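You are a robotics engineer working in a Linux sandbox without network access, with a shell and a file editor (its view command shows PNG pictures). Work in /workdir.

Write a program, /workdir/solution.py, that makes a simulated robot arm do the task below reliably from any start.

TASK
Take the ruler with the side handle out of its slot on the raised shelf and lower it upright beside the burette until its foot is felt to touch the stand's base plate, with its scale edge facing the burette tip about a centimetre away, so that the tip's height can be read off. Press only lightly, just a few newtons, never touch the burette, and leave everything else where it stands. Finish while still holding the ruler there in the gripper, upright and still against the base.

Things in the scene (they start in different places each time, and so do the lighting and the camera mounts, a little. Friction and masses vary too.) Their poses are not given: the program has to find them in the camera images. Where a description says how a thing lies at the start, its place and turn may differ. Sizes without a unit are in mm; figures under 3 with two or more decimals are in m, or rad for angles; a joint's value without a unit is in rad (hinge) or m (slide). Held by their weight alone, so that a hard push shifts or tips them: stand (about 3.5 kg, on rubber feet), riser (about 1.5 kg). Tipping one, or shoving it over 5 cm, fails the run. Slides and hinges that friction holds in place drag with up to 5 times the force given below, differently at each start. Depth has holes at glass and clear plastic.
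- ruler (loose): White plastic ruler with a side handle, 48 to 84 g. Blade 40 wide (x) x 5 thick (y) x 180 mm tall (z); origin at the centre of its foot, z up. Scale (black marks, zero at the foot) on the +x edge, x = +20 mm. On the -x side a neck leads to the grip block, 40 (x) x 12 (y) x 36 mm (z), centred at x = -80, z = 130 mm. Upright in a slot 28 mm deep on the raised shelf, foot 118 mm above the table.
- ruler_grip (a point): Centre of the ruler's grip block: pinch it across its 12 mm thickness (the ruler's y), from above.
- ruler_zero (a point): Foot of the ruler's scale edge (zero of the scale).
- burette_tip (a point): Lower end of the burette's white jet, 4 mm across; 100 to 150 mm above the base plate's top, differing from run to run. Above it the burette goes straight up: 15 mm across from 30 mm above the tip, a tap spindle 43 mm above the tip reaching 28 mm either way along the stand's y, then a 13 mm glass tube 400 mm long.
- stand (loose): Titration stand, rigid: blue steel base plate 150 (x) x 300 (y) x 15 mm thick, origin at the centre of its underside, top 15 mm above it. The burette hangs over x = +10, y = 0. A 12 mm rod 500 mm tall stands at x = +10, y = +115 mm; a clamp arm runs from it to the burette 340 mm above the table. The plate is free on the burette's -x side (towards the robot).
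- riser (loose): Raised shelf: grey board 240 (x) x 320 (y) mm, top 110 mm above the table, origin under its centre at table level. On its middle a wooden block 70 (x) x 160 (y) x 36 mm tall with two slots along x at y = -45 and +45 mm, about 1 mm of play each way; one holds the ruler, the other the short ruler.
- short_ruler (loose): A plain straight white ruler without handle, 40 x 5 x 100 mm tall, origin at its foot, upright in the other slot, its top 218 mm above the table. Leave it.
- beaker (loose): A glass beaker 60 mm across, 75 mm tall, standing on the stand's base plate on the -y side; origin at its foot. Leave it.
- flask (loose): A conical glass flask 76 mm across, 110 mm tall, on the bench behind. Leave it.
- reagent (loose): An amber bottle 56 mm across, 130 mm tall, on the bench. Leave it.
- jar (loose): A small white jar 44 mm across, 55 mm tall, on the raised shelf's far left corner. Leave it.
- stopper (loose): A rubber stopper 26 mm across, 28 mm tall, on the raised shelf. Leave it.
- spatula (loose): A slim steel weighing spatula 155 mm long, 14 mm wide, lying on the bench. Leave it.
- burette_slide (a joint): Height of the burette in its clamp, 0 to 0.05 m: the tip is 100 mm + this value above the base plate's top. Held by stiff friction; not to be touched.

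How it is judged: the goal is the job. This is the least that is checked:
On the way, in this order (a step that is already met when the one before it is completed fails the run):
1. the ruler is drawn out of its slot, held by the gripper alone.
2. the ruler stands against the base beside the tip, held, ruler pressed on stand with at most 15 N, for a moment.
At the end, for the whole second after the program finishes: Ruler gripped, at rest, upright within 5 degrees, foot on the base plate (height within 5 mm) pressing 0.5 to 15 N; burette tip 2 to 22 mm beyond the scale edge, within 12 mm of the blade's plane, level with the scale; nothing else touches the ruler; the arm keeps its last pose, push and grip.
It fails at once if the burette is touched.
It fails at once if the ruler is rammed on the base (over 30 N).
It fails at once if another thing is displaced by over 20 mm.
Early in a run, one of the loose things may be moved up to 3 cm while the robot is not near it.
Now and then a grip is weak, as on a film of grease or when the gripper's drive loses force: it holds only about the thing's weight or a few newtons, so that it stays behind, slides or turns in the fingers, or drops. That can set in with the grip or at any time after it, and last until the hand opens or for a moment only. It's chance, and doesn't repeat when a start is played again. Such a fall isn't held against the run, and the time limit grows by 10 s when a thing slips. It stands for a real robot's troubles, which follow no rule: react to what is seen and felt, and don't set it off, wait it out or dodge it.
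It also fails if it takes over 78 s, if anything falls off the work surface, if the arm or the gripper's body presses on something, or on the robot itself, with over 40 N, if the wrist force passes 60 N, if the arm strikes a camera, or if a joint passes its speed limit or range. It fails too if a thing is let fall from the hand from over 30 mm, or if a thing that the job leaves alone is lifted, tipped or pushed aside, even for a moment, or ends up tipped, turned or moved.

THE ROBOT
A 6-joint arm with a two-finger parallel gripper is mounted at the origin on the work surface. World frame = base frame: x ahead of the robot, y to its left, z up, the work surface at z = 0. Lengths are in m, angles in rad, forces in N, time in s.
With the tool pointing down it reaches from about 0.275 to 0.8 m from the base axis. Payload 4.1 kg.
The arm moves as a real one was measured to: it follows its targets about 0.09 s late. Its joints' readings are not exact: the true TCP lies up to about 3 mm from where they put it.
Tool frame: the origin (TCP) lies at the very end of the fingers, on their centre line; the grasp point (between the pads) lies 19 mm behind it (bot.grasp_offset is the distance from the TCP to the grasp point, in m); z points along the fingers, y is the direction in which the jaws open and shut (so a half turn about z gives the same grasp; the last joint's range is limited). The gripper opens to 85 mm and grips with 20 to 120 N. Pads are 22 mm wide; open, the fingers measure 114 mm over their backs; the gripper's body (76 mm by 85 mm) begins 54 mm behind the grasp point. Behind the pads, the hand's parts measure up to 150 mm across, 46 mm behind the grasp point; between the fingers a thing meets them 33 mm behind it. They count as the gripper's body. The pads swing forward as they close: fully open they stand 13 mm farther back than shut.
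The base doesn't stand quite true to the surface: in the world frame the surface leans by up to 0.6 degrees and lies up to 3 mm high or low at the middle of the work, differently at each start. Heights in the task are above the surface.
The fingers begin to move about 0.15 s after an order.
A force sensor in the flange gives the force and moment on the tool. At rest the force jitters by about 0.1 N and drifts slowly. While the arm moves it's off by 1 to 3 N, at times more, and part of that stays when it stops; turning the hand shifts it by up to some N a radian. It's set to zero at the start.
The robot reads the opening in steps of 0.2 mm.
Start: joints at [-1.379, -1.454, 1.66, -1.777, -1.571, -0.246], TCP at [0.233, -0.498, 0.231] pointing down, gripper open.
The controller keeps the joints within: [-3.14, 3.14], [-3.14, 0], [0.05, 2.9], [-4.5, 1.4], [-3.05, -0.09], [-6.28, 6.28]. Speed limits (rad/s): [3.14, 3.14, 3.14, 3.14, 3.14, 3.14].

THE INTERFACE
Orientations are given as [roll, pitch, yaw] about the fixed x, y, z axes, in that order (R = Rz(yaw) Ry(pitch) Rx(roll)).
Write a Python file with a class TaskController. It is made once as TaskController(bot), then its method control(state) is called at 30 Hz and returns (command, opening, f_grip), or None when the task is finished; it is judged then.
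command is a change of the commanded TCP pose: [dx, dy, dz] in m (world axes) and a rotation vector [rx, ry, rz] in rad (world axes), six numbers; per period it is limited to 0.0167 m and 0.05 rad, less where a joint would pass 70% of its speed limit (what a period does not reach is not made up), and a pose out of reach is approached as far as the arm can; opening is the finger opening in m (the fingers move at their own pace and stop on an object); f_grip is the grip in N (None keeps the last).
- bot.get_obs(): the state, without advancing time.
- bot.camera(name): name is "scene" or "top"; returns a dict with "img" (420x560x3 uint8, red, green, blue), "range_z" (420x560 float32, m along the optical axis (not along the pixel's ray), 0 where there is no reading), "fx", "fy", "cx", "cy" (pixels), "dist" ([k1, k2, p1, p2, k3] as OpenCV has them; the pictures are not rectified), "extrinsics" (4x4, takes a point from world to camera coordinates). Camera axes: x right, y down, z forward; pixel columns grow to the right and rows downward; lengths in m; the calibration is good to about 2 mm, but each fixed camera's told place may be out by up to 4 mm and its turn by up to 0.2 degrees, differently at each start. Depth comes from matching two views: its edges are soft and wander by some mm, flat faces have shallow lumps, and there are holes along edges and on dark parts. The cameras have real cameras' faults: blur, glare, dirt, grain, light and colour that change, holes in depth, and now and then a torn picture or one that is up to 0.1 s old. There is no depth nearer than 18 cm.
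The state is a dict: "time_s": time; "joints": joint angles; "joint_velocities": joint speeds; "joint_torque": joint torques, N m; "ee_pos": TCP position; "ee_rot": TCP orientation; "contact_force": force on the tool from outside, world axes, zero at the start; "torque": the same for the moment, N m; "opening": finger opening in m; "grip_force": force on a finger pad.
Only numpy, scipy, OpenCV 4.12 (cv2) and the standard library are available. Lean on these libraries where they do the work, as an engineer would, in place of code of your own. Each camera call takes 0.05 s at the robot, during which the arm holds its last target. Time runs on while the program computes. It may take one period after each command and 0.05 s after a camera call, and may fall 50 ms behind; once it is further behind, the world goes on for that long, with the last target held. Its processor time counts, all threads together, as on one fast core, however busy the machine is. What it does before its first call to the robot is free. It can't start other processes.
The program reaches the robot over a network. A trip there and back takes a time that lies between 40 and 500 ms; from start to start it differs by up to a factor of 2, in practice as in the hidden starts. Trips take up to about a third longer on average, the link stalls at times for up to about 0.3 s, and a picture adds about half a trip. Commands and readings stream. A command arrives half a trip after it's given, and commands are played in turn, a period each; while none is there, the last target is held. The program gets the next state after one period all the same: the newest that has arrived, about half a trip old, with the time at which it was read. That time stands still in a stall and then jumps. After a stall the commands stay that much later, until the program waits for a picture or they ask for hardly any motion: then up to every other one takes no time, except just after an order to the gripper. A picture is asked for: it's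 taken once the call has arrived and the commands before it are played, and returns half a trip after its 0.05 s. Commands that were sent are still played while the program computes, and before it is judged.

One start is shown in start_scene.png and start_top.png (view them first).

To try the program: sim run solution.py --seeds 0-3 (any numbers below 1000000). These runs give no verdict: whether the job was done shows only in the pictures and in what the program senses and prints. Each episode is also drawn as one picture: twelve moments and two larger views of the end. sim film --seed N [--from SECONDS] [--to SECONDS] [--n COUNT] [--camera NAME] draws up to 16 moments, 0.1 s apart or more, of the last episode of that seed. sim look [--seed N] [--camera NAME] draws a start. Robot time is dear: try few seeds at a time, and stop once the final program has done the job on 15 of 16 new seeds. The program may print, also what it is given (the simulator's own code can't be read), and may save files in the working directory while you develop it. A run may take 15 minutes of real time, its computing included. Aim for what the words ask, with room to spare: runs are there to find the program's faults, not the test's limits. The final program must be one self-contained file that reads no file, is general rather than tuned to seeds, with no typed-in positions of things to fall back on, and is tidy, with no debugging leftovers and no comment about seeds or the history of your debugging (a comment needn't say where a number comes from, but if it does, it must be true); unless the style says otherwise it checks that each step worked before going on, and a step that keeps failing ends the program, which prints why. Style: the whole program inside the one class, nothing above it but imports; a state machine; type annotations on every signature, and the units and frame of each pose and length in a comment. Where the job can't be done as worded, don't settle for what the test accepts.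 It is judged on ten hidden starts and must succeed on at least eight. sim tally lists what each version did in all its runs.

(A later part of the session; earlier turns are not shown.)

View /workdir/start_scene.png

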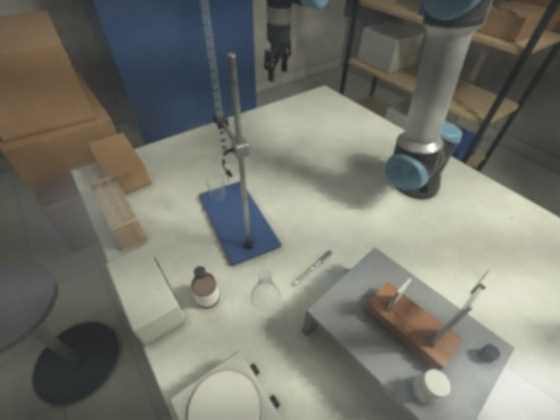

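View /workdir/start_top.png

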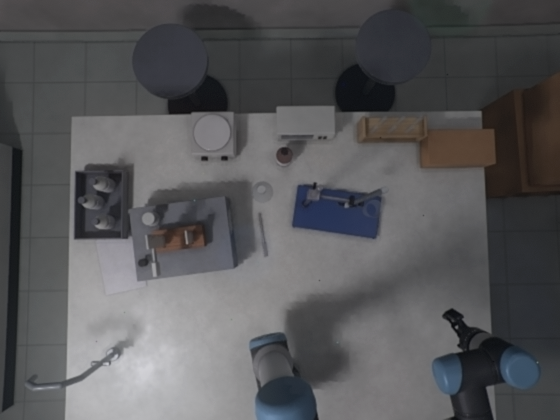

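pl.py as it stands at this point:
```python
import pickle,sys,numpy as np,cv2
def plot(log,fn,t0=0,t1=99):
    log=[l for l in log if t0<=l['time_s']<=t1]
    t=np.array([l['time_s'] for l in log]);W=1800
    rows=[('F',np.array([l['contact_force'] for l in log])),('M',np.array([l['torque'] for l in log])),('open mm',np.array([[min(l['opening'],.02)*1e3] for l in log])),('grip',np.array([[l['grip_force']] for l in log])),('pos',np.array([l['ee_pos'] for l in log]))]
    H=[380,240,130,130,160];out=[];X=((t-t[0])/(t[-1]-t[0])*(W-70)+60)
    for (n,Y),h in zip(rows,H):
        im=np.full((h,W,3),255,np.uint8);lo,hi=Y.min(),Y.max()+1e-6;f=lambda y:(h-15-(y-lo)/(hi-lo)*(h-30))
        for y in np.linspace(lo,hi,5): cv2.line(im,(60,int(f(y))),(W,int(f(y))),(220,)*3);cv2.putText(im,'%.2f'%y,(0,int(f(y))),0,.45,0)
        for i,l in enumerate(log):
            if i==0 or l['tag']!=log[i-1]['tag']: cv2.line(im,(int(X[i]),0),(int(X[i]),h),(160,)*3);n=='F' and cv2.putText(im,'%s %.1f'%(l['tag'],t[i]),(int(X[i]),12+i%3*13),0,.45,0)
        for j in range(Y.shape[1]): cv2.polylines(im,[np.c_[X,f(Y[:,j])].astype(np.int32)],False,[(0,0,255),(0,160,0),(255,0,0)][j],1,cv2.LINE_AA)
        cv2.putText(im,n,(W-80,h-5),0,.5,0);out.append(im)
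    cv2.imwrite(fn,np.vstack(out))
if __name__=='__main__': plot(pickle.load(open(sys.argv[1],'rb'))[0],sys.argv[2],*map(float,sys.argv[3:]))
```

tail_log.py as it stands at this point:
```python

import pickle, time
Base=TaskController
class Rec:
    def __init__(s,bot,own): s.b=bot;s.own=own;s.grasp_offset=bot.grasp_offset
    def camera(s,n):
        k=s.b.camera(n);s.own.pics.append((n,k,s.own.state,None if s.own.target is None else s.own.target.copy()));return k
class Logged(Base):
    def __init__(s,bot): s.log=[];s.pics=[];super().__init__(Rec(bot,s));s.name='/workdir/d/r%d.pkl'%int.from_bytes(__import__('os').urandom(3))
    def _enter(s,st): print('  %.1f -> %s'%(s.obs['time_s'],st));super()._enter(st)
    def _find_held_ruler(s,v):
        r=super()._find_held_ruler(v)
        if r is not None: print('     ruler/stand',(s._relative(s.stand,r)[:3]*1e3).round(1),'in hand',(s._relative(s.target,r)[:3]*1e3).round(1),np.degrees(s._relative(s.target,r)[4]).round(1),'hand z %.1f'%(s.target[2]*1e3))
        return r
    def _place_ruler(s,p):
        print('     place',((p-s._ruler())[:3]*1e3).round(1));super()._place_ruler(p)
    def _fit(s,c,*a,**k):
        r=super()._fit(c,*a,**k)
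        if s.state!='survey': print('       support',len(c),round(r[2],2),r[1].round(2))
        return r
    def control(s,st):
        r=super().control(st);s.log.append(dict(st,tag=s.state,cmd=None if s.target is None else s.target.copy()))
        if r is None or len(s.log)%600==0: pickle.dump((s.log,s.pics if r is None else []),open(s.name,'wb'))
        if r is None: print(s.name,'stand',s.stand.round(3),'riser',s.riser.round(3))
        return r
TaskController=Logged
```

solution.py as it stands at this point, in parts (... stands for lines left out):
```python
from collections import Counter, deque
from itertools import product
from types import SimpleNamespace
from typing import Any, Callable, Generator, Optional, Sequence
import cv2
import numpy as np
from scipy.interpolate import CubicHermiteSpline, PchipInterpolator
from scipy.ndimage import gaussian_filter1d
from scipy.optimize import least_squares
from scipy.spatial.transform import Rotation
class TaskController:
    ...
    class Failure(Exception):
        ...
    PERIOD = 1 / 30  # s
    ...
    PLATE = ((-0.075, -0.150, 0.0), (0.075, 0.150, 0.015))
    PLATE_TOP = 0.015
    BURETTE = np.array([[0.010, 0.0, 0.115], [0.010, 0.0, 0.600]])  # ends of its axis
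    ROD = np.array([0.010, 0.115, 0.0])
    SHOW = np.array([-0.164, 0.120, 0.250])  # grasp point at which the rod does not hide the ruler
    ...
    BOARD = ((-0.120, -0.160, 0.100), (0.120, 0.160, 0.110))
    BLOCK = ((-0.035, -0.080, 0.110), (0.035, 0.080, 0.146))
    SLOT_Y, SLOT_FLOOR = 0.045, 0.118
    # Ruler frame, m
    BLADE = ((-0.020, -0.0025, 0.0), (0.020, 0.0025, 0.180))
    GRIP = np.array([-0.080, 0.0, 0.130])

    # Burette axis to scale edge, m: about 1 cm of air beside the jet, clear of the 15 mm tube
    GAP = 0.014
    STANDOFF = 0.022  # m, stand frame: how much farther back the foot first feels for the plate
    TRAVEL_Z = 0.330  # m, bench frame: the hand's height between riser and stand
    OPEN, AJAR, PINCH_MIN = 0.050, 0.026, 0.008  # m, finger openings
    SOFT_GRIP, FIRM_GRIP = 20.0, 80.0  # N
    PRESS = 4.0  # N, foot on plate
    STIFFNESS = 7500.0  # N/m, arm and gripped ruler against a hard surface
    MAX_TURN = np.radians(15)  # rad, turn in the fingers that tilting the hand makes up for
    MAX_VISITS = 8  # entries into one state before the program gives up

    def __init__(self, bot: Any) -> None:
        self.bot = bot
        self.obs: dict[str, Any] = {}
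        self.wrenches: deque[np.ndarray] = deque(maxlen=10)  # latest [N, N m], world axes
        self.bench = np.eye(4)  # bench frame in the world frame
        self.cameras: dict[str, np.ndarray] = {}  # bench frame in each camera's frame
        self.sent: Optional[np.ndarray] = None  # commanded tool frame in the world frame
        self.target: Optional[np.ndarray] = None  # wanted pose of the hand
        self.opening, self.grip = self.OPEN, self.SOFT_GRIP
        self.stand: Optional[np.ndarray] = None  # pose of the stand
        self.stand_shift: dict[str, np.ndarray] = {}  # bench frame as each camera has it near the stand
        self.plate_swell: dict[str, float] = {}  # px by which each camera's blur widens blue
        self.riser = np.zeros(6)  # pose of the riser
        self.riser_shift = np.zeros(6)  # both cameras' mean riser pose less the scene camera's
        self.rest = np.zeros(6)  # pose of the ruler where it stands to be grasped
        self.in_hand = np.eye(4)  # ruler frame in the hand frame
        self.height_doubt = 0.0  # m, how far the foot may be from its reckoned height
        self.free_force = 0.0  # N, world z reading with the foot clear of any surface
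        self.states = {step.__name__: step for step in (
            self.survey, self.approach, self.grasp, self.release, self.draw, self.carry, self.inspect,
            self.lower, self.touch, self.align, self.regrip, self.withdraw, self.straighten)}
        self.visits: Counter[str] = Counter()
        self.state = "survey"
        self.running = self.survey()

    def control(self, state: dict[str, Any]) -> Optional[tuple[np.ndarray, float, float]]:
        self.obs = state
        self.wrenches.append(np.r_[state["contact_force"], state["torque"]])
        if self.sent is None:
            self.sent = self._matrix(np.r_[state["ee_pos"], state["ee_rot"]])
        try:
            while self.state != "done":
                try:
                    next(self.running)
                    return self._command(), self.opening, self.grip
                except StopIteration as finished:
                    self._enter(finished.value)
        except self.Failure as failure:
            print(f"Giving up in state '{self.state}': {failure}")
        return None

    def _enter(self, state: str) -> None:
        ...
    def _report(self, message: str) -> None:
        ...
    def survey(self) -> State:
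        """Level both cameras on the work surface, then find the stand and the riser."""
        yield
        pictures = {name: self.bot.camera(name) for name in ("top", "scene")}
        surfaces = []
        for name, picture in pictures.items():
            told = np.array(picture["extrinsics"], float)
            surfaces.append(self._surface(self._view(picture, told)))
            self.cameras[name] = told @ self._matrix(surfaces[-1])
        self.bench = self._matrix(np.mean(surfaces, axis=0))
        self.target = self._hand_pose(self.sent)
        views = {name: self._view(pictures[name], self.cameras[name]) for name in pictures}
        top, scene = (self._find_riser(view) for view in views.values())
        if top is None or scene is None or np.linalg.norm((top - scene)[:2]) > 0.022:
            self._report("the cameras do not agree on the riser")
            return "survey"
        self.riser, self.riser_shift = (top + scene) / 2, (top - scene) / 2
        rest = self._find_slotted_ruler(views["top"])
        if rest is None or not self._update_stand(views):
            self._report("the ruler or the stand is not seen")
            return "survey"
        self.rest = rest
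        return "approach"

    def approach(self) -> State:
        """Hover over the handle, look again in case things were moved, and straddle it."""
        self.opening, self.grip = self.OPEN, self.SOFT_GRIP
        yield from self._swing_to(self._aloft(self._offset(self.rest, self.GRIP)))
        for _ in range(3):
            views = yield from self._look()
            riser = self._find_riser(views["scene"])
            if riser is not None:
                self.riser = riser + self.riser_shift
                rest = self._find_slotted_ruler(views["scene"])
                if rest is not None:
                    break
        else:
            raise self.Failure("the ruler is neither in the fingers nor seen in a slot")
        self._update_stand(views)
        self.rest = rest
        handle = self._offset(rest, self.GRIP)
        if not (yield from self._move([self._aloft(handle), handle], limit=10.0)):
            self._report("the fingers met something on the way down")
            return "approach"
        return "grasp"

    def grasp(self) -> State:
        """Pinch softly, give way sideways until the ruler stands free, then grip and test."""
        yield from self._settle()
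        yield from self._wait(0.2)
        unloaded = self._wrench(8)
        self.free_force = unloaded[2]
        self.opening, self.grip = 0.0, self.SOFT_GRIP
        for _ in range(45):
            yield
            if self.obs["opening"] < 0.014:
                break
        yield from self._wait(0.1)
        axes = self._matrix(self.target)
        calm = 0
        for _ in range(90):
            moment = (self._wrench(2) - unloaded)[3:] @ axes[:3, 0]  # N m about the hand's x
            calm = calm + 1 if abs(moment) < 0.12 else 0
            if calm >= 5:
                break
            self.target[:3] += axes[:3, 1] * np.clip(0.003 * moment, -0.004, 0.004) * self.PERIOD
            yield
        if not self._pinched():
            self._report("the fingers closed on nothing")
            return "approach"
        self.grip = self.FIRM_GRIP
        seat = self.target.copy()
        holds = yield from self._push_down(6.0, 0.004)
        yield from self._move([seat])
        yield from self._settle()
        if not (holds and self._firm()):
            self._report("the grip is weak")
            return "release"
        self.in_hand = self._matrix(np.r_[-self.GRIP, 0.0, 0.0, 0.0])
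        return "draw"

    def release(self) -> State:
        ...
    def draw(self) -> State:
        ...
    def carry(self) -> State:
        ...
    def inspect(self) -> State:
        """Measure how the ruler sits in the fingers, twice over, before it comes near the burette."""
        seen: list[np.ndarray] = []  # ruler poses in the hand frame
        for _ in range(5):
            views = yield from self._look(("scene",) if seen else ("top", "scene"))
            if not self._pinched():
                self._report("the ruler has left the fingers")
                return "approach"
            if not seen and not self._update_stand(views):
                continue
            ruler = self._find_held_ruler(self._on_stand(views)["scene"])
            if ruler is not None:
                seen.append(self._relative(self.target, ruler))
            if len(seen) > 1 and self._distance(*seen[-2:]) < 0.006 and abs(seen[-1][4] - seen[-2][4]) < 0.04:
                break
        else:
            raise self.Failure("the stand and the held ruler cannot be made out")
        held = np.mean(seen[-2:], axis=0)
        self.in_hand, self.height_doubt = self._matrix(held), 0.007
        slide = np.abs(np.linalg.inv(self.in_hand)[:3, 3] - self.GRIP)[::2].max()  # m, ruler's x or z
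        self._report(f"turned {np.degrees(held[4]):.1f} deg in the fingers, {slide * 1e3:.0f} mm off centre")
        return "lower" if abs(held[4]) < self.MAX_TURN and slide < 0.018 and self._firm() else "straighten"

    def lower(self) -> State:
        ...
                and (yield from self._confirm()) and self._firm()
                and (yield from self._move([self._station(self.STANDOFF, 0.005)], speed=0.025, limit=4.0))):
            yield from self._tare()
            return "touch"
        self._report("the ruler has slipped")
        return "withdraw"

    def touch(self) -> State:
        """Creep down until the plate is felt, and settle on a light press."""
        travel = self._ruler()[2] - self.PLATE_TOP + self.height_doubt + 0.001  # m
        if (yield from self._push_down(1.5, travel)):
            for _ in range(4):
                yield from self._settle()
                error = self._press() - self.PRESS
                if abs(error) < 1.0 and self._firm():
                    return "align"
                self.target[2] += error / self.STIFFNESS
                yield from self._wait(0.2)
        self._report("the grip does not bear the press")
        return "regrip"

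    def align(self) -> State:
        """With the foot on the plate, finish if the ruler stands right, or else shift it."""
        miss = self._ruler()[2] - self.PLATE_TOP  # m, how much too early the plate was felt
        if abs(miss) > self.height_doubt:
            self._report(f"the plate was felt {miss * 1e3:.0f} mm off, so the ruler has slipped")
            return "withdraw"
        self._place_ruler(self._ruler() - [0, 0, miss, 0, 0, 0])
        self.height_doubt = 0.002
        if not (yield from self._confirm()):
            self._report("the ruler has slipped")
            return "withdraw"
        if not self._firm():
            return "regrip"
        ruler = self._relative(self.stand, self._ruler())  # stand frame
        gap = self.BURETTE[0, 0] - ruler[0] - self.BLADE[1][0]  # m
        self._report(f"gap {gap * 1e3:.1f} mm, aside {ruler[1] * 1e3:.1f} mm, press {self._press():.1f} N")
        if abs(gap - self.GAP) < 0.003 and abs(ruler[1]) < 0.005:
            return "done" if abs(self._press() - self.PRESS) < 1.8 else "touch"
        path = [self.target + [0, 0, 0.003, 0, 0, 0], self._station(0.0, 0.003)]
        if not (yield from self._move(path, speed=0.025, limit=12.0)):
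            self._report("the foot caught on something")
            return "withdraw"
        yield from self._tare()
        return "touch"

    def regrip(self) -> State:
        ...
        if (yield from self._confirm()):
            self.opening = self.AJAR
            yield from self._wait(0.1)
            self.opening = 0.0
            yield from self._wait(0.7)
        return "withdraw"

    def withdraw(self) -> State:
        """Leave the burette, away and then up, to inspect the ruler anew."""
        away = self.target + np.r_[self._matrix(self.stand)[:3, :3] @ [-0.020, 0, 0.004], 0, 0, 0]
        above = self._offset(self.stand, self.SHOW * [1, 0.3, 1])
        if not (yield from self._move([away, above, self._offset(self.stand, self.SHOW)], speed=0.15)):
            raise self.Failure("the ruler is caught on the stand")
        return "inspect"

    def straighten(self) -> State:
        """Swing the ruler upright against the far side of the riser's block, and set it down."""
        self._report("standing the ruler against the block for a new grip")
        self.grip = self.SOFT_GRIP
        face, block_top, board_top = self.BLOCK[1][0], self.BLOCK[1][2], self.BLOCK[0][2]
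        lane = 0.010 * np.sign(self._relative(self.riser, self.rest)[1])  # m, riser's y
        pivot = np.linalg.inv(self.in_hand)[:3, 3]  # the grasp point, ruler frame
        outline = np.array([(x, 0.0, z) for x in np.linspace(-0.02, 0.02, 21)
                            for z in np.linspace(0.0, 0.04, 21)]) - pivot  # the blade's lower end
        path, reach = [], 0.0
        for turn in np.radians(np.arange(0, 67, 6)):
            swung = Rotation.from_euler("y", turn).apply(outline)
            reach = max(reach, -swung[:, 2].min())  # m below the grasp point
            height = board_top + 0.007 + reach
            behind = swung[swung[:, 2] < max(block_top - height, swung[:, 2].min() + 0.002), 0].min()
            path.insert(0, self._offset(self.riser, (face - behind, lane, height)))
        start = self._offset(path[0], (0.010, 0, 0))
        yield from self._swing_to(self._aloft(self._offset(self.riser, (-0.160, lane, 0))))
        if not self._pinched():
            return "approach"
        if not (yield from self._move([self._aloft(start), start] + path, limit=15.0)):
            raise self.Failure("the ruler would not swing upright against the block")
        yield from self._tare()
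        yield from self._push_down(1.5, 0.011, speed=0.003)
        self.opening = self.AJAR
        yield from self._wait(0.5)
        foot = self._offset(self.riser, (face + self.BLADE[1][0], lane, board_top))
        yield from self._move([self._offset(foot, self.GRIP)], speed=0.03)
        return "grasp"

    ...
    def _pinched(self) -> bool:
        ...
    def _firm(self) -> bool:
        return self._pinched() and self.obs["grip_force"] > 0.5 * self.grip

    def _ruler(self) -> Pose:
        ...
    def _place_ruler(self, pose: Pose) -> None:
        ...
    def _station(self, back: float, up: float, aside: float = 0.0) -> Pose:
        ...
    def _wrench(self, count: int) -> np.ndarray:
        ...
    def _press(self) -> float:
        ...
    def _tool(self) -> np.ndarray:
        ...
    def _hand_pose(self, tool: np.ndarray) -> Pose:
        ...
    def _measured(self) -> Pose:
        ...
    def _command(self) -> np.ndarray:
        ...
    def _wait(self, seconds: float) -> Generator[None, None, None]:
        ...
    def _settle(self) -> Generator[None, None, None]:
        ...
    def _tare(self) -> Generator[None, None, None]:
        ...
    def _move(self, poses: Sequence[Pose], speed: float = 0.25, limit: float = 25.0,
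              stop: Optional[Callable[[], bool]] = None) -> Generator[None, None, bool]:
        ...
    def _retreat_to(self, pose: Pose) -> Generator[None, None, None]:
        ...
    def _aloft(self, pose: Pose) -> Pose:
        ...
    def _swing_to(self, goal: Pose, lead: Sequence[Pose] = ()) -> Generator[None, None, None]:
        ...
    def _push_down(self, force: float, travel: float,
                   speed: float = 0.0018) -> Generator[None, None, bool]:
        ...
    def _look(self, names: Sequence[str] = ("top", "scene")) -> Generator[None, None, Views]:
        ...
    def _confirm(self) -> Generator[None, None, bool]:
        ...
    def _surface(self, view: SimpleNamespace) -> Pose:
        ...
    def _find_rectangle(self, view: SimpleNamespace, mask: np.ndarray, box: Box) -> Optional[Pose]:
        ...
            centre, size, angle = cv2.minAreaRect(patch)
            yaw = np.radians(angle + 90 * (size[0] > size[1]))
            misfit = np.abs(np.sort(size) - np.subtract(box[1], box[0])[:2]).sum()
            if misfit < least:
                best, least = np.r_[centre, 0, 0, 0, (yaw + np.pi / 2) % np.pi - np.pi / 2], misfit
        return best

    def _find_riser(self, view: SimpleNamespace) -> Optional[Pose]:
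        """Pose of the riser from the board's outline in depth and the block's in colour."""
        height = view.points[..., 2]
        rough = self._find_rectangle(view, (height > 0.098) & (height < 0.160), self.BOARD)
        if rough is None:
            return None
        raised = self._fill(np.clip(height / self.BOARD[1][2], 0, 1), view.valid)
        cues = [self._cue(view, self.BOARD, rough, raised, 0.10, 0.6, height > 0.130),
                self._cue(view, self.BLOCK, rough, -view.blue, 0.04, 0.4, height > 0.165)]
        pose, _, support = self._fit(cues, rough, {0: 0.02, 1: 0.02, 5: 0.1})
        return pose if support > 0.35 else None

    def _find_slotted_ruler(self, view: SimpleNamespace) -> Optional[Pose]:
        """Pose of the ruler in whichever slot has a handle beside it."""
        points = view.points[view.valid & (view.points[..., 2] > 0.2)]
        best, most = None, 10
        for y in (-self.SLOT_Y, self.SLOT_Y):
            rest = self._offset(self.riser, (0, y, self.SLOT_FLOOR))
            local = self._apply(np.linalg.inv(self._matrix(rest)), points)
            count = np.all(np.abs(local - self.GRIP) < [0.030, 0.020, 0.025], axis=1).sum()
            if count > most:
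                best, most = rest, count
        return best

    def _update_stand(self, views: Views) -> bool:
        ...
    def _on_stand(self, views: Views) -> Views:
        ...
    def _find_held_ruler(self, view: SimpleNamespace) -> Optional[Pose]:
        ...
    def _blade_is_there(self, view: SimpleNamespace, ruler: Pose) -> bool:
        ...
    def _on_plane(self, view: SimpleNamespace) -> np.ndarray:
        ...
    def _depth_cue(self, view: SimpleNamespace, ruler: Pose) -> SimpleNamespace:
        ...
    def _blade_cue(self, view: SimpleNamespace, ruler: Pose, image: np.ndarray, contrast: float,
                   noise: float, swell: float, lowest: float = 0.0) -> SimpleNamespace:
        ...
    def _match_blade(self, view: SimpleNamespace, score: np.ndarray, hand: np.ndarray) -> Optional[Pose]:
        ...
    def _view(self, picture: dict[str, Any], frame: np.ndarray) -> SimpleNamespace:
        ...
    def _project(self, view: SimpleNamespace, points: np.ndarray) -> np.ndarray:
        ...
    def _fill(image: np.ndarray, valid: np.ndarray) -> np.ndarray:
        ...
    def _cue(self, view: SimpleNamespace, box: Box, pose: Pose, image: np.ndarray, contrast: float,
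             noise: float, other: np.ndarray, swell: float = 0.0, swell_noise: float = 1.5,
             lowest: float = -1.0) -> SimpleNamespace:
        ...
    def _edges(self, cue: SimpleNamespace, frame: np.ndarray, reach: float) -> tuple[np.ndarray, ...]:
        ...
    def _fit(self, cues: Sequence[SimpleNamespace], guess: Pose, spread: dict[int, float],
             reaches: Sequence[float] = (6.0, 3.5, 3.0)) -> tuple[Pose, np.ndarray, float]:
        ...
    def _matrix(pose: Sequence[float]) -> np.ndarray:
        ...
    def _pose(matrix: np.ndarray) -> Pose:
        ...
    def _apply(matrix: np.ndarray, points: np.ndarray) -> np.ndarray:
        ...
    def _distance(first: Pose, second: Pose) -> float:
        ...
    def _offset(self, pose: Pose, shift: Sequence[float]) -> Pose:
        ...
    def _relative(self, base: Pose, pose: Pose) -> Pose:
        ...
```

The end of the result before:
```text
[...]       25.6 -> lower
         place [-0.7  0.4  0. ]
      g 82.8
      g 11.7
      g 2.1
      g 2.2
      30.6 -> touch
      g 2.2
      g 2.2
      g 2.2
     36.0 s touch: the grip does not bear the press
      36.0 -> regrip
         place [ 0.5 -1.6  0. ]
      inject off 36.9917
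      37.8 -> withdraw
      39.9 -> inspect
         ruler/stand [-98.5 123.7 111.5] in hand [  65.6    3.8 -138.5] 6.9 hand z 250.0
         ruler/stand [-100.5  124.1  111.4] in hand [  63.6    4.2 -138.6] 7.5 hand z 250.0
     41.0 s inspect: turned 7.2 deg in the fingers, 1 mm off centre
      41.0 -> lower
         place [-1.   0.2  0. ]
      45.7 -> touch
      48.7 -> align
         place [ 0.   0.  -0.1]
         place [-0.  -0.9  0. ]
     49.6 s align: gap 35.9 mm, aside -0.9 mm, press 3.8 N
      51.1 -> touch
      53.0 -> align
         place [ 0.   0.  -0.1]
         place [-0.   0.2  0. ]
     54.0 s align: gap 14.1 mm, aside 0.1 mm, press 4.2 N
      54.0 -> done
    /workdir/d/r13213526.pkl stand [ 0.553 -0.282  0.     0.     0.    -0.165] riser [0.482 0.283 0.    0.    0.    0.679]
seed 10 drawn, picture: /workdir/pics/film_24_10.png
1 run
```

```bash
cd /workdir; python3 pl.py d/r14709714.pkl pics/b.png 8 43; python3 pl.py d/r13213526.pkl pics/c.png 8 43; sim film --seed 8 --from 35 --to 42 --n 12
```

View /workdir/pics/b.png

View /workdir/pics/part_3_8.png

View /workdir/pics/c.png

View /workdir/pics/film_23_9.png

```text
picture: /workdir/pics/part_3_8.png
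```

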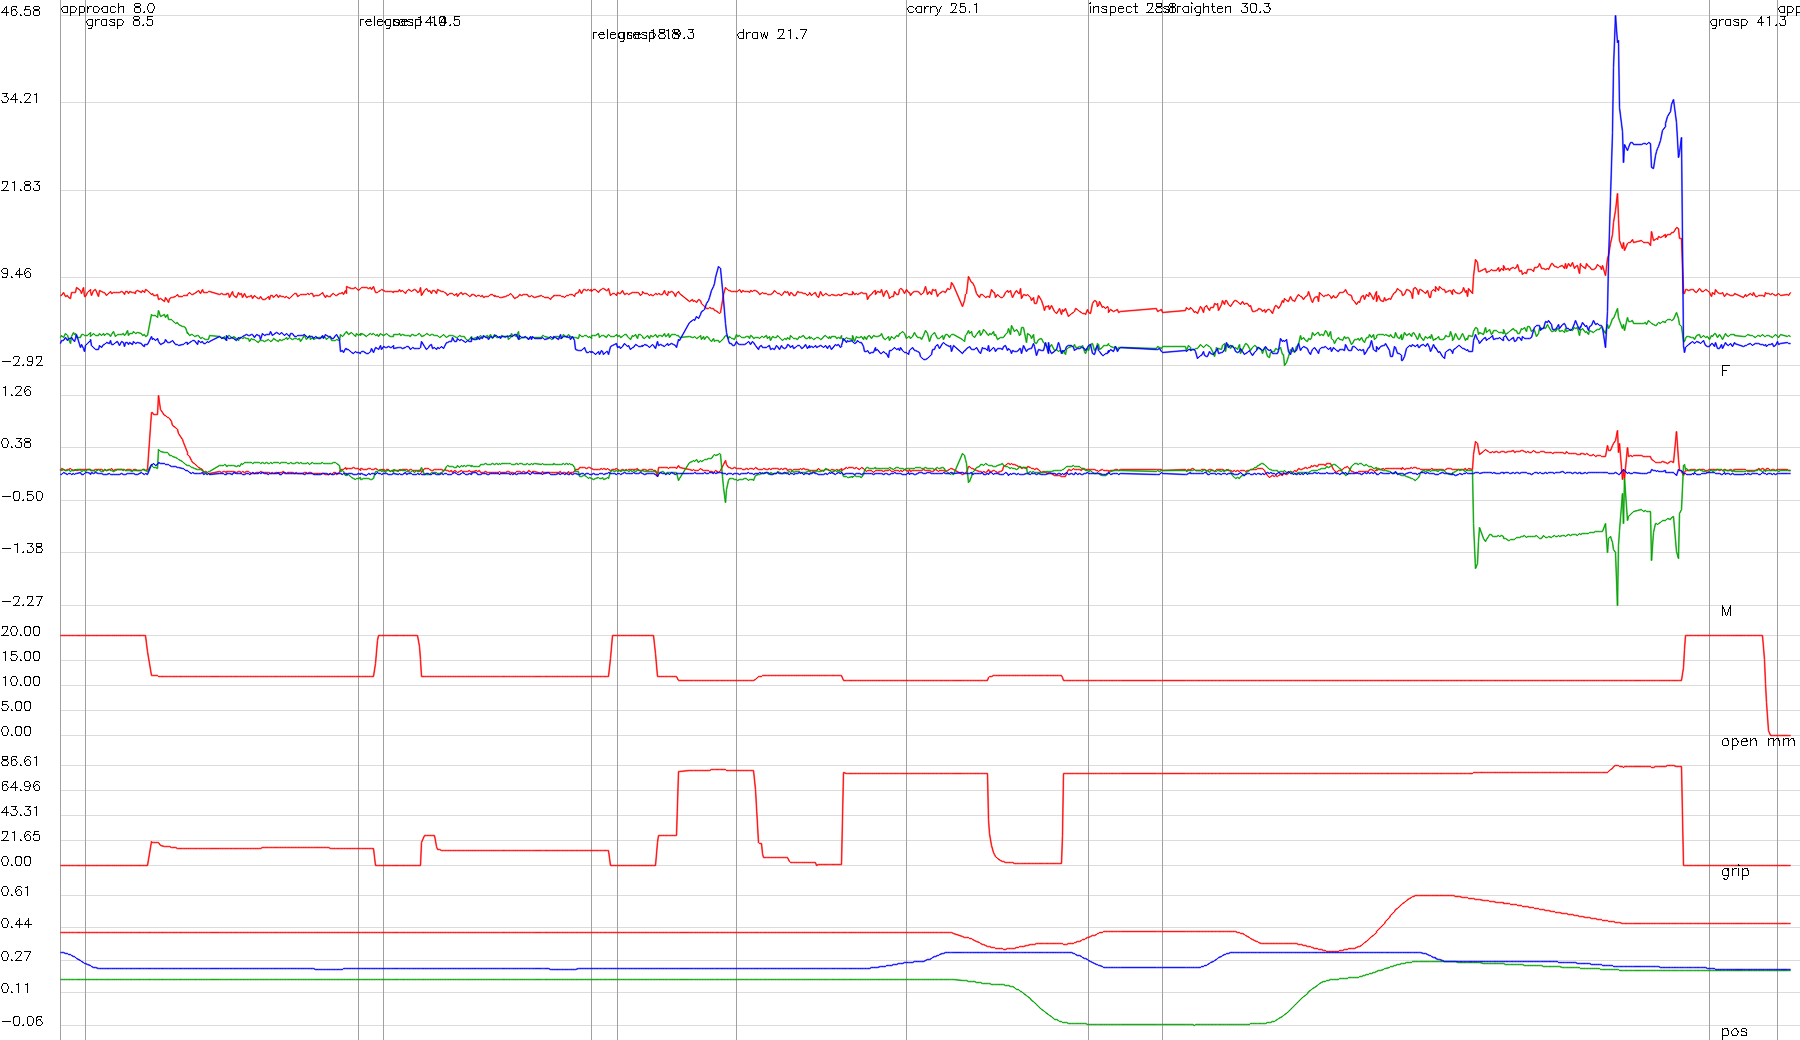

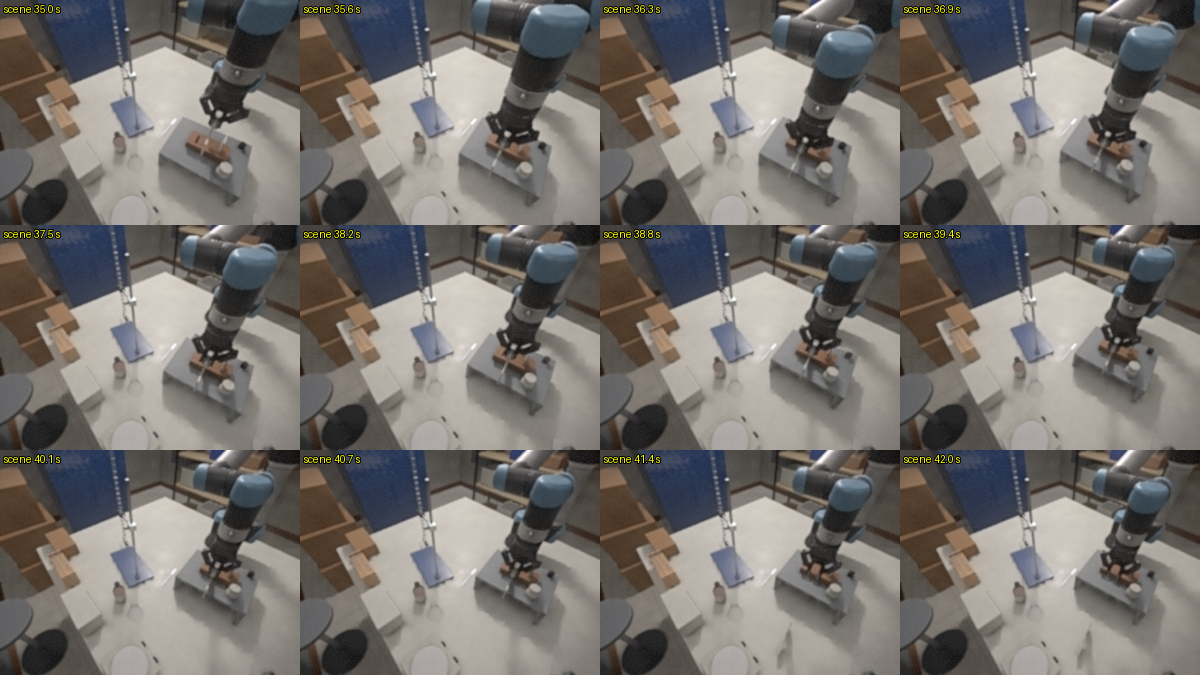

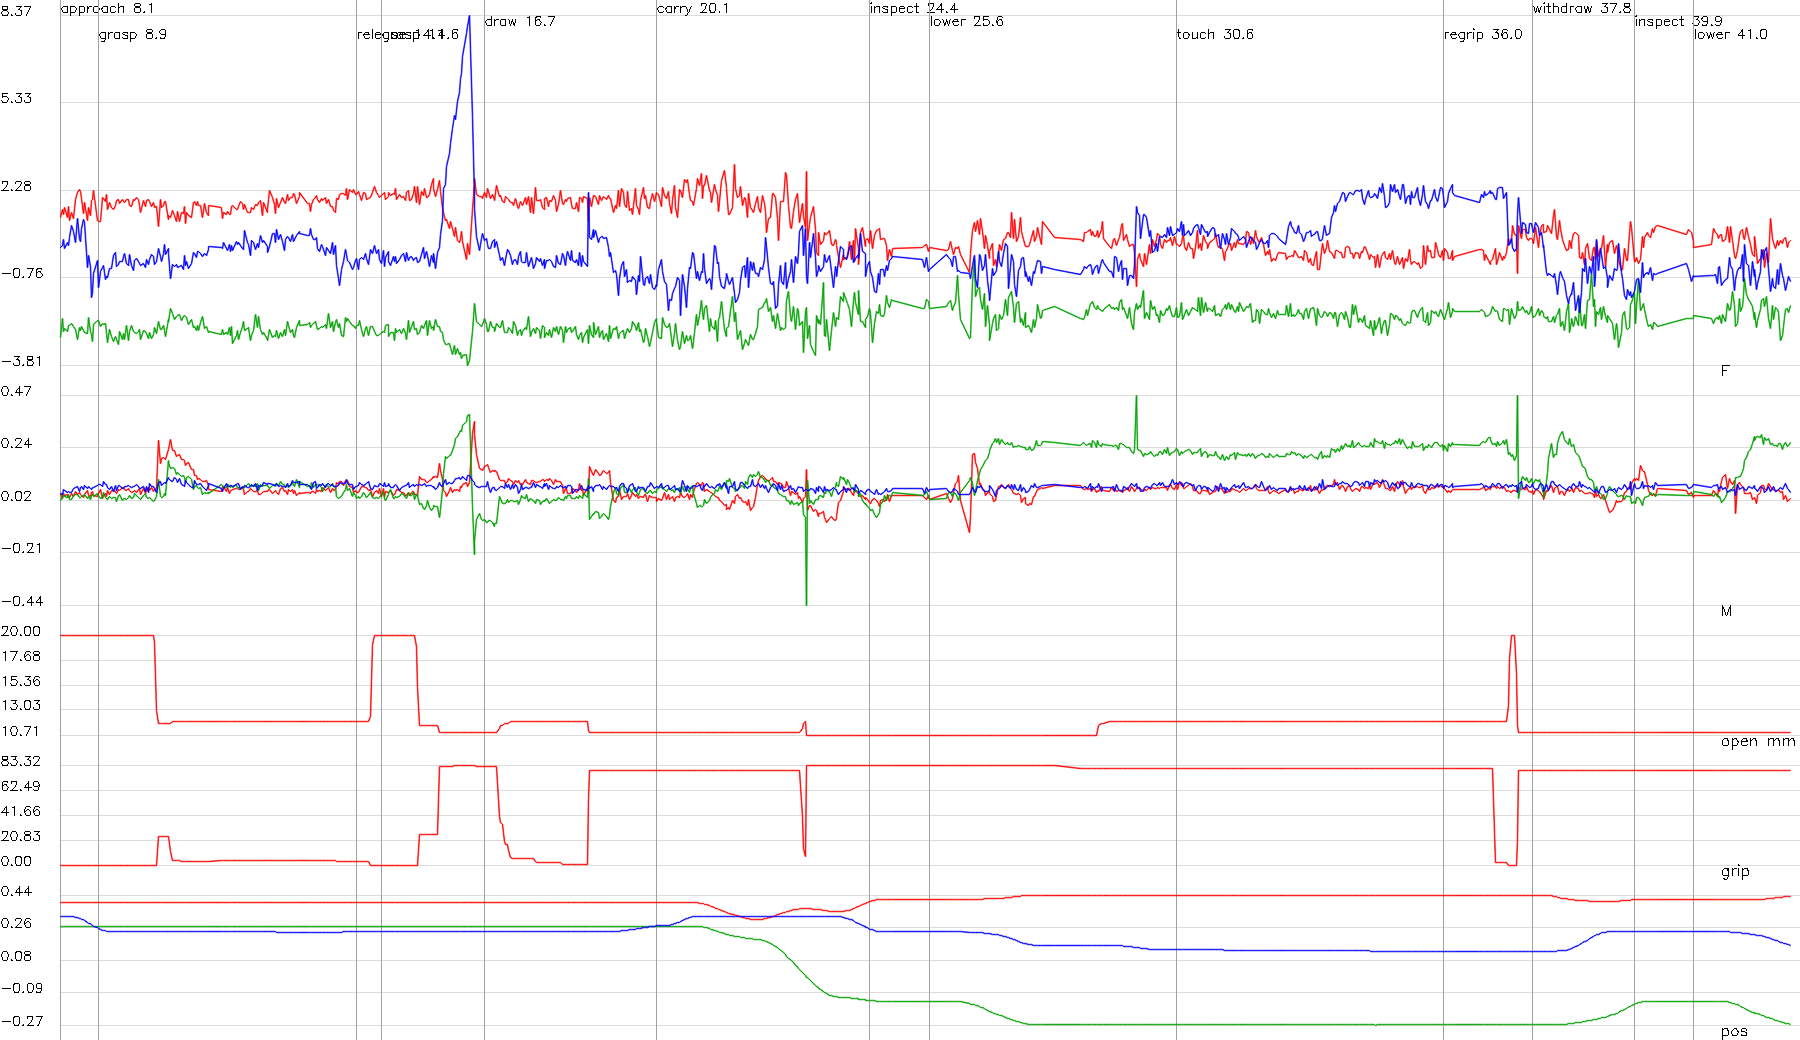

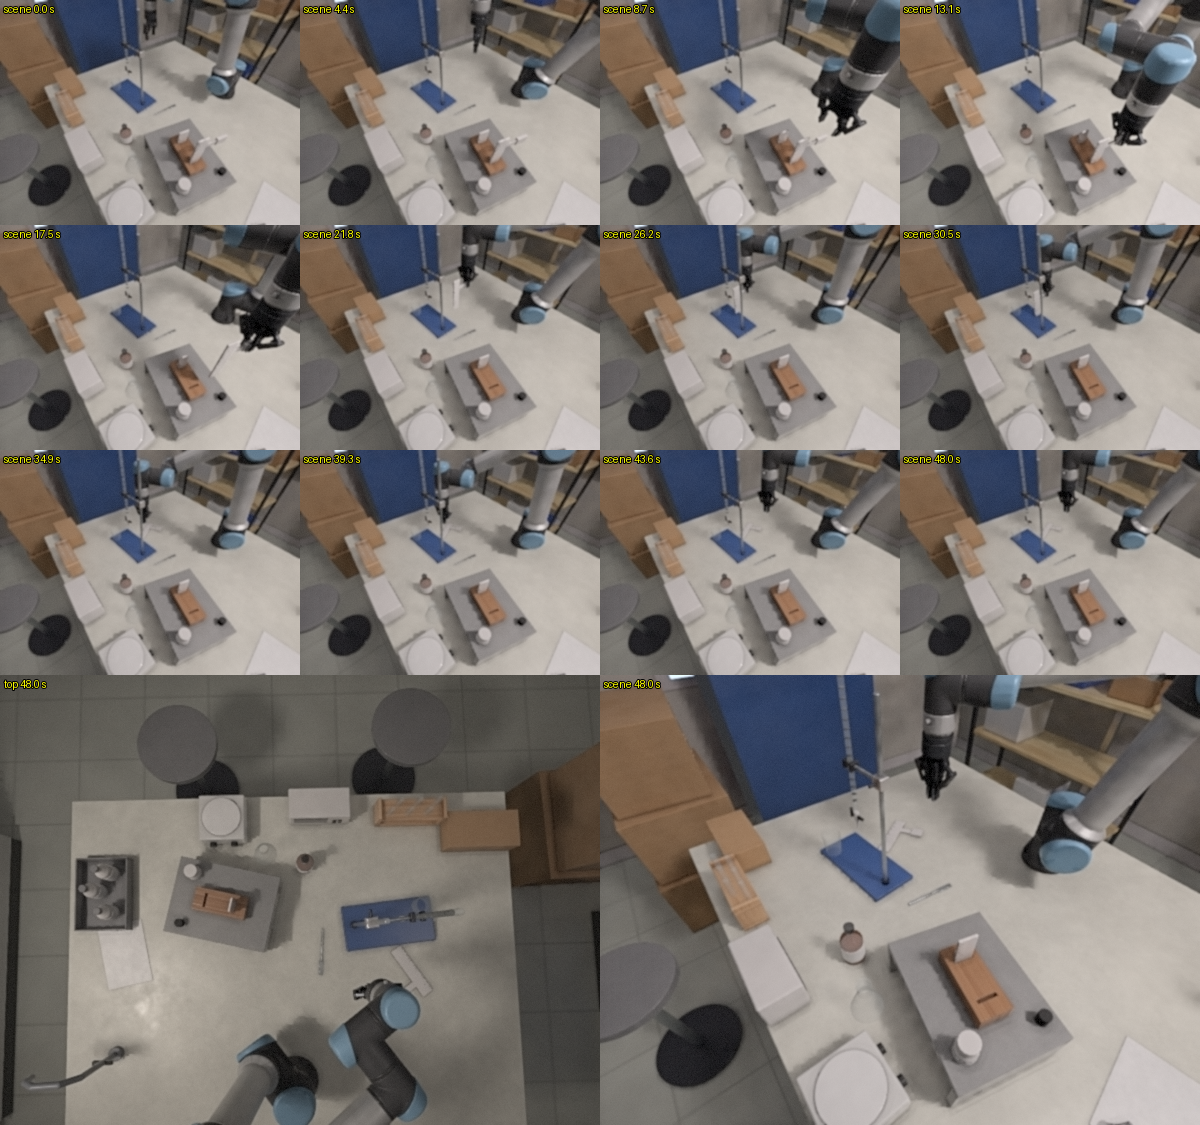

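```bash
cd /workdir; python3 - <<'E'
s=open('solution.py').read()
def between(a,b,new):
    global s
    i=s.index(a);j=s.index(b,i);s=s[:i]+new+s[j:]
def rep(a,b):
    global s
    assert s.count(a)==1,a;s=s.replace(a,b)
rep("self._push_down(6.0, 0.004)","self._push_down(6.0, 0.003)")
rep('''        self.in_hand = self._matrix(np.r_[-self.GRIP, 0.0, 0.0, 0.0])
        return "draw"''','''        return "withdraw" if self.on_plate else "draw"''')
rep('''straddle it."""
''','''straddle it."""
        self.on_plate = False
''')
rep('''        self.free_force = 0.0 ''','''        self.on_plate = False  # whether the ruler was last set down on the plate, not the riser
        self.faltered = False  # whether the grip force has dipped since the ruler was inspected
        self.free_force = 0.0 ''')
rep('''        if self.sent is None:
''','''        self.faltered |= not self._firm()
        if self.sent is None:
''')
rep('''        return self._pinched() and self.obs["grip_force"] > 0.5 * self.grip''','''        return self._pinched() and self.obs["grip_force"] > 0.8 * self.FIRM_GRIP''')
rep('''        seen: list[np.ndarray] = []  # ruler poses in the hand frame
''','''        seen: list[np.ndarray] = []  # ruler poses in the hand frame
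        self.faltered = False
''')
between('''        return "lower" if abs(held[4])''','''    def touch(''','''        wrist = self._offset(self._station(*self.VIA), (0, 0, self.WRIST))  # with the hand tilted to suit
        in_reach = held[4] < np.radians(10) or np.hypot(*wrist[:2]) > 0.285
        usable = self.TURNS[0] < held[4] < self.TURNS[1] and in_reach and slide < 0.018
        return "lower" if usable and self._firm() else "straighten"

    def lower(self) -> State:
        """Bring the foot just above the plate, still some way back from the burette."""
        if self.faltered:
            return "inspect"
        path = [self._station(*self.VIA), self._station(self.STANDOFF, 0.030)]
        if ((yield from self._move(path, speed=0.15, limit=10.0, stop=lambda: self.faltered))
                and (yield from self._confirm())
                and (yield from self._move([self._station(self.STANDOFF, 0.005)], speed=0.025, limit=5.0,
                                           stop=lambda: self.faltered))):
            yield from self._tare()
            return "touch"
        self._report("the ruler has slipped")
        return "withdraw"

''')
rep('''                self.target[2] += error / self.STIFFNESS
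                yield from self._wait(0.2)''','''                self.target[2] += error / self.STIFFNESS
                yield from self._wait(0.45)''')
between('''        if not (yield from self._move(path, speed=0.025, limit=12.0))''','''    def withdraw(''','''        if not (yield from self._move(path, speed=0.018, limit=12.0, stop=lambda: not self._firm())):
            self._report("the grip has faltered, or the foot caught on something")
            return "withdraw" if self._firm() else "regrip"
        yield from self._tare()
        return "touch"

    def regrip(self) -> State:
        """Give up a weak grip if the ruler stands on the plate, and go back to the handle's height."""
        ruler = self._ruler()
        miss = np.array([0, 0, ruler[2] - self.PLATE_TOP, 0, 0, 0])  # how far it has slid in the fingers
        self._place_ruler(ruler - miss)
        if not (yield from self._confirm()):
            return "withdraw"
        self.on_plate, self.opening = True, self.AJAR
        yield from self._wait(0.3)
        yield from self._move([self.target - miss])
        return "grasp"

''')
rep('''new grip")
        self.grip = self.SOFT_GRIP
''','''new grip")
        self.on_plate = False
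''')
rep('''        if not (yield from self._move([self._aloft(start), start] + path, limit=15.0)):
            raise self.Failure("the ruler would not swing upright against the block")
        yield from self._tare()
''','''        if not (yield from self._move([self._aloft(start), start], limit=12.0)):
            raise self.Failure("the ruler struck the riser")
        if self._firm():  # a firm grip would drag the riser along, and only opening lessens it
            for self.opening in np.linspace(self.EASED - 0.001, self.EASED, 12):
                yield
        yield from self._tare()
        if not (yield from self._move(path, limit=5.0)):
            raise self.Failure("the ruler would not swing upright against the block")
        yield from self._tare()
''')
rep("    MAX_TURN = np.radians(15)  # rad, turn in the fingers that tilting the hand makes up for\n",
    "    TURNS = np.radians([-5, 28])  # rad, turns in the fingers that tilting the hand makes up for\n    WRIST = 0.254  # m from the grasp point up to the wrist's centre\n")
rep("    SOFT_GRIP,","    EASED = 0.01178  # m, opening at which the pads press the 12 mm handle with about 15 N\n    SOFT_GRIP,")
rep("    TRAVEL_Z =","    VIA = (0.050, 0.085, 0.050)  # m back, up and aside from the goal, on the way down to the plate\n    TRAVEL_Z =")
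between("    def _find_riser(","    def _find_slotted",'''    def _find_riser(self, view: SimpleNamespace, expected: Optional[Pose]) -> Optional[Pose]:
        """Pose of the riser from the board's outline in depth and the block's in colour."""
        height = view.points[..., 2]
        rough = self._find_rectangle(view, (height > 0.098) & (height < 0.160), self.BOARD)
        raised = self._fill(np.clip(height / self.BOARD[1][2], 0, 1), view.valid)
        fits = [self._fit([self._cue(view, self.BOARD, guess, raised, 0.10, 0.6, height > 0.130),
                           self._cue(view, self.BLOCK, guess, -view.blue, 0.04, 0.4, height > 0.165)],
                          guess, {0: 0.03, 1: 0.03, 5: 0.1}) for guess in (rough, expected) if guess is not None]
        pose, _, support = max(fits, key=lambda fit: fit[2], default=(None, None, 0.0))
        return pose if support > 0.4 else None

''')
rep('''        top, scene = (self._find_riser(view) for view in views.values())
''','''        top = self._find_riser(views["top"], None)
        scene = self._find_riser(views["scene"], top)
''')
rep('self._find_riser(views["scene"])','self._find_riser(views["scene"], self.riser - self.riser_shift)')
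rep("np.linalg.norm((top - scene)[:2])","self._distance(top, scene)")
rep('''        self.opening, self.grip = 0.0, self.SOFT_GRIP
        for _ in range(45):''','''        self.opening, self.grip = 0.0, self.SOFT_GRIP
        for _ in range(45):''')
open('solution.py','w').write(s)
t=open('tail_log.py').read()
t=t.replace("        if r is None: print(","""        if r is None:
            v=s._view(s.bot.camera('scene'),s.cameras['scene']);q=s._find_riser(v,s.riser-s.riser_shift)
            if q is not None: print('  riser moved mm/mrad',((q+s.riser_shift-s.riser)*1e3).round(1)[[0,1,5]])
            dips=[l['time_s'] for a,l in zip(s.log,s.log[1:]) if l['grip_force']<.8*a['grip_force'] and l['opening']<.0125];print('  dips',np.round(dips,1))
        if r is None: print(""").replace("if s.state!='survey': print('       support'","if r[2]<.5 and len(c)<3: print('       low support'")
open('tail_log.py','w').write(t)
E
. ./mk.sh
mk dA.py "'carry',1,1.0,1.6,2.0,False"; mk dB.py "'touch',2,0.1,99,3.5,True"
(sim run dA.py --seeds 8 > a.txt; sim run dB.py --seeds 9 > b.txt); cat a.txt b.txt
```

```text
seed 8: ran (28.66 s, 0.57 s of it while the program computed)
  peaks (forces smoothed over 0.04 s; joint_speed as a share of its limit): {'wrist_N': 10.24, 'joint_speed': 0.24}
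  printed:
      0.0 -> approach
      8.6 -> grasp
      12.3 -> draw
    [[81.79342, 0.0114], [81.78438, 0.0117], [7.13306, 0.0119], [4.04209, 0.01196], [1.77247, 0.01202]] 0.012013984884619206
      15.8 -> carry
      g 79.1
      g 12.4
      g 0.0
      g 0.0
      inject off 18.4333
      19.5 -> inspect
     20.0 s inspect: the ruler has left the fingers
      20.0 -> approach
    Giving up in state 'approach': the ruler is neither in the fingers nor seen in a slot
      riser moved mm/mrad [ 0.2  0.  -1. ]
      dips [12.7 12.8 12.8 13.4 14.  17.3 17.3 17.3 17.4 17.4 17.4 17.5 17.5 17.5
     17.6 17.6 17.7]
    /workdir/d/r11961850.pkl stand [ 0.559 -0.214  0.     0.     0.    -0.2  ] riser [0.481 0.237 0.    0.    0.    0.295]
seed 8 drawn, picture: /workdir/pics/film_25_8.png
1 run
seed 9: stopped at 78.00 s: out of time (78.0 s, 1.07 s of it while the program computed)
  peaks (forces smoothed over 0.04 s; joint_speed as a share of its limit): {'wrist_N': 9.91, 'joint_speed': 0.32}
  printed:
      0.0 -> approach
      9.3 -> grasp
      12.7 -> draw
    [[80.6839, 0.0114], [80.64831, 0.0117], [7.49925, 0.0119], [4.34584, 0.01196], [1.80866, 0.01202]] 0.011980002612418963
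      16.2 -> carry
      21.5 -> inspect
         ruler/stand [-85.5 120.5 118.7] in hand [  78.7    0.6 -131.3] -0.7 hand z 250.0
         ruler/stand [-86.1 120.4 118.9] in hand [  78.     0.5 -131.1] -0.4 hand z 250.0
     23.1 s inspect: turned -0.5 deg in the fingers, 3 mm off centre
      23.1 -> lower
         place [-1.1  2.6  0. ]
      28.2 -> touch
      31.4 -> align
         place [0.  0.  0.2]
         place [ 0.4 -0.6  0. ]
     32.6 s align: gap 35.7 mm, aside -0.6 mm, press 4.3 N
      34.6 -> touch
      g 78.9
      g 20.5
      g 1.4
      g 1.3
      g 1.3
      g 1.3
      g 1.4
     39.2 s touch: the grip does not bear the press
      39.2 -> regrip
         place [0.  0.  1.3]
         place [1.2 0.  0. ]
      inject off 40.3917
      40.8 -> grasp
      43.1 -> withdraw
      45.1 -> inspect
         ruler/stand [-84.3 120.8 119.4] in hand [  79.6    0.7 -130.6] -0.5 hand z 250.0
         ruler/stand [-84.  120.7 119.6] in hand [  79.9    0.6 -130.4] -0.6 hand z 250.0
     46.6 s inspect: turned -0.5 deg in the fingers, 1 mm off centre
      46.6 -> lower
         place [-0.6  2.9  0. ]
      51.8 -> touch
      55.5 -> align
         place [ 0.  0. -0.]
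         place [ 0.3 -0.8  0. ]
     56.7 s align: gap 35.8 mm, aside -0.8 mm, press 3.8 N
      58.8 -> touch
      60.8 -> align
         place [0.  0.  0.2]
         place [ 0.6 -0.2  0. ]
     62.0 s align: gap 13.4 mm, aside -0.3 mm, press 6.3 N
      62.0 -> touch
     64.5 s touch: the grip does not bear the press
      64.5 -> regrip
         place [ 0.   0.  -0.1]
         place [-0.2 -0.   0. ]
      66.0 -> grasp
      68.2 -> withdraw
      70.3 -> inspect
         ruler/stand [-84.3 120.8 120.3] in hand [  79.8    0.9 -129.7] -0.6 hand z 250.0
         ruler/stand [-82.1 121.1 121.4] in hand [  81.9    1.2 -128.6] -1.2 hand z 250.0
     71.9 s inspect: turned -0.9 deg in the fingers, 1 mm off centre
      71.9 -> lower
         place [-0.9  2.6  0. ]
      77.0 -> touch
seed 9 drawn, picture: /workdir/pics/film_26_9.png
1 run
```

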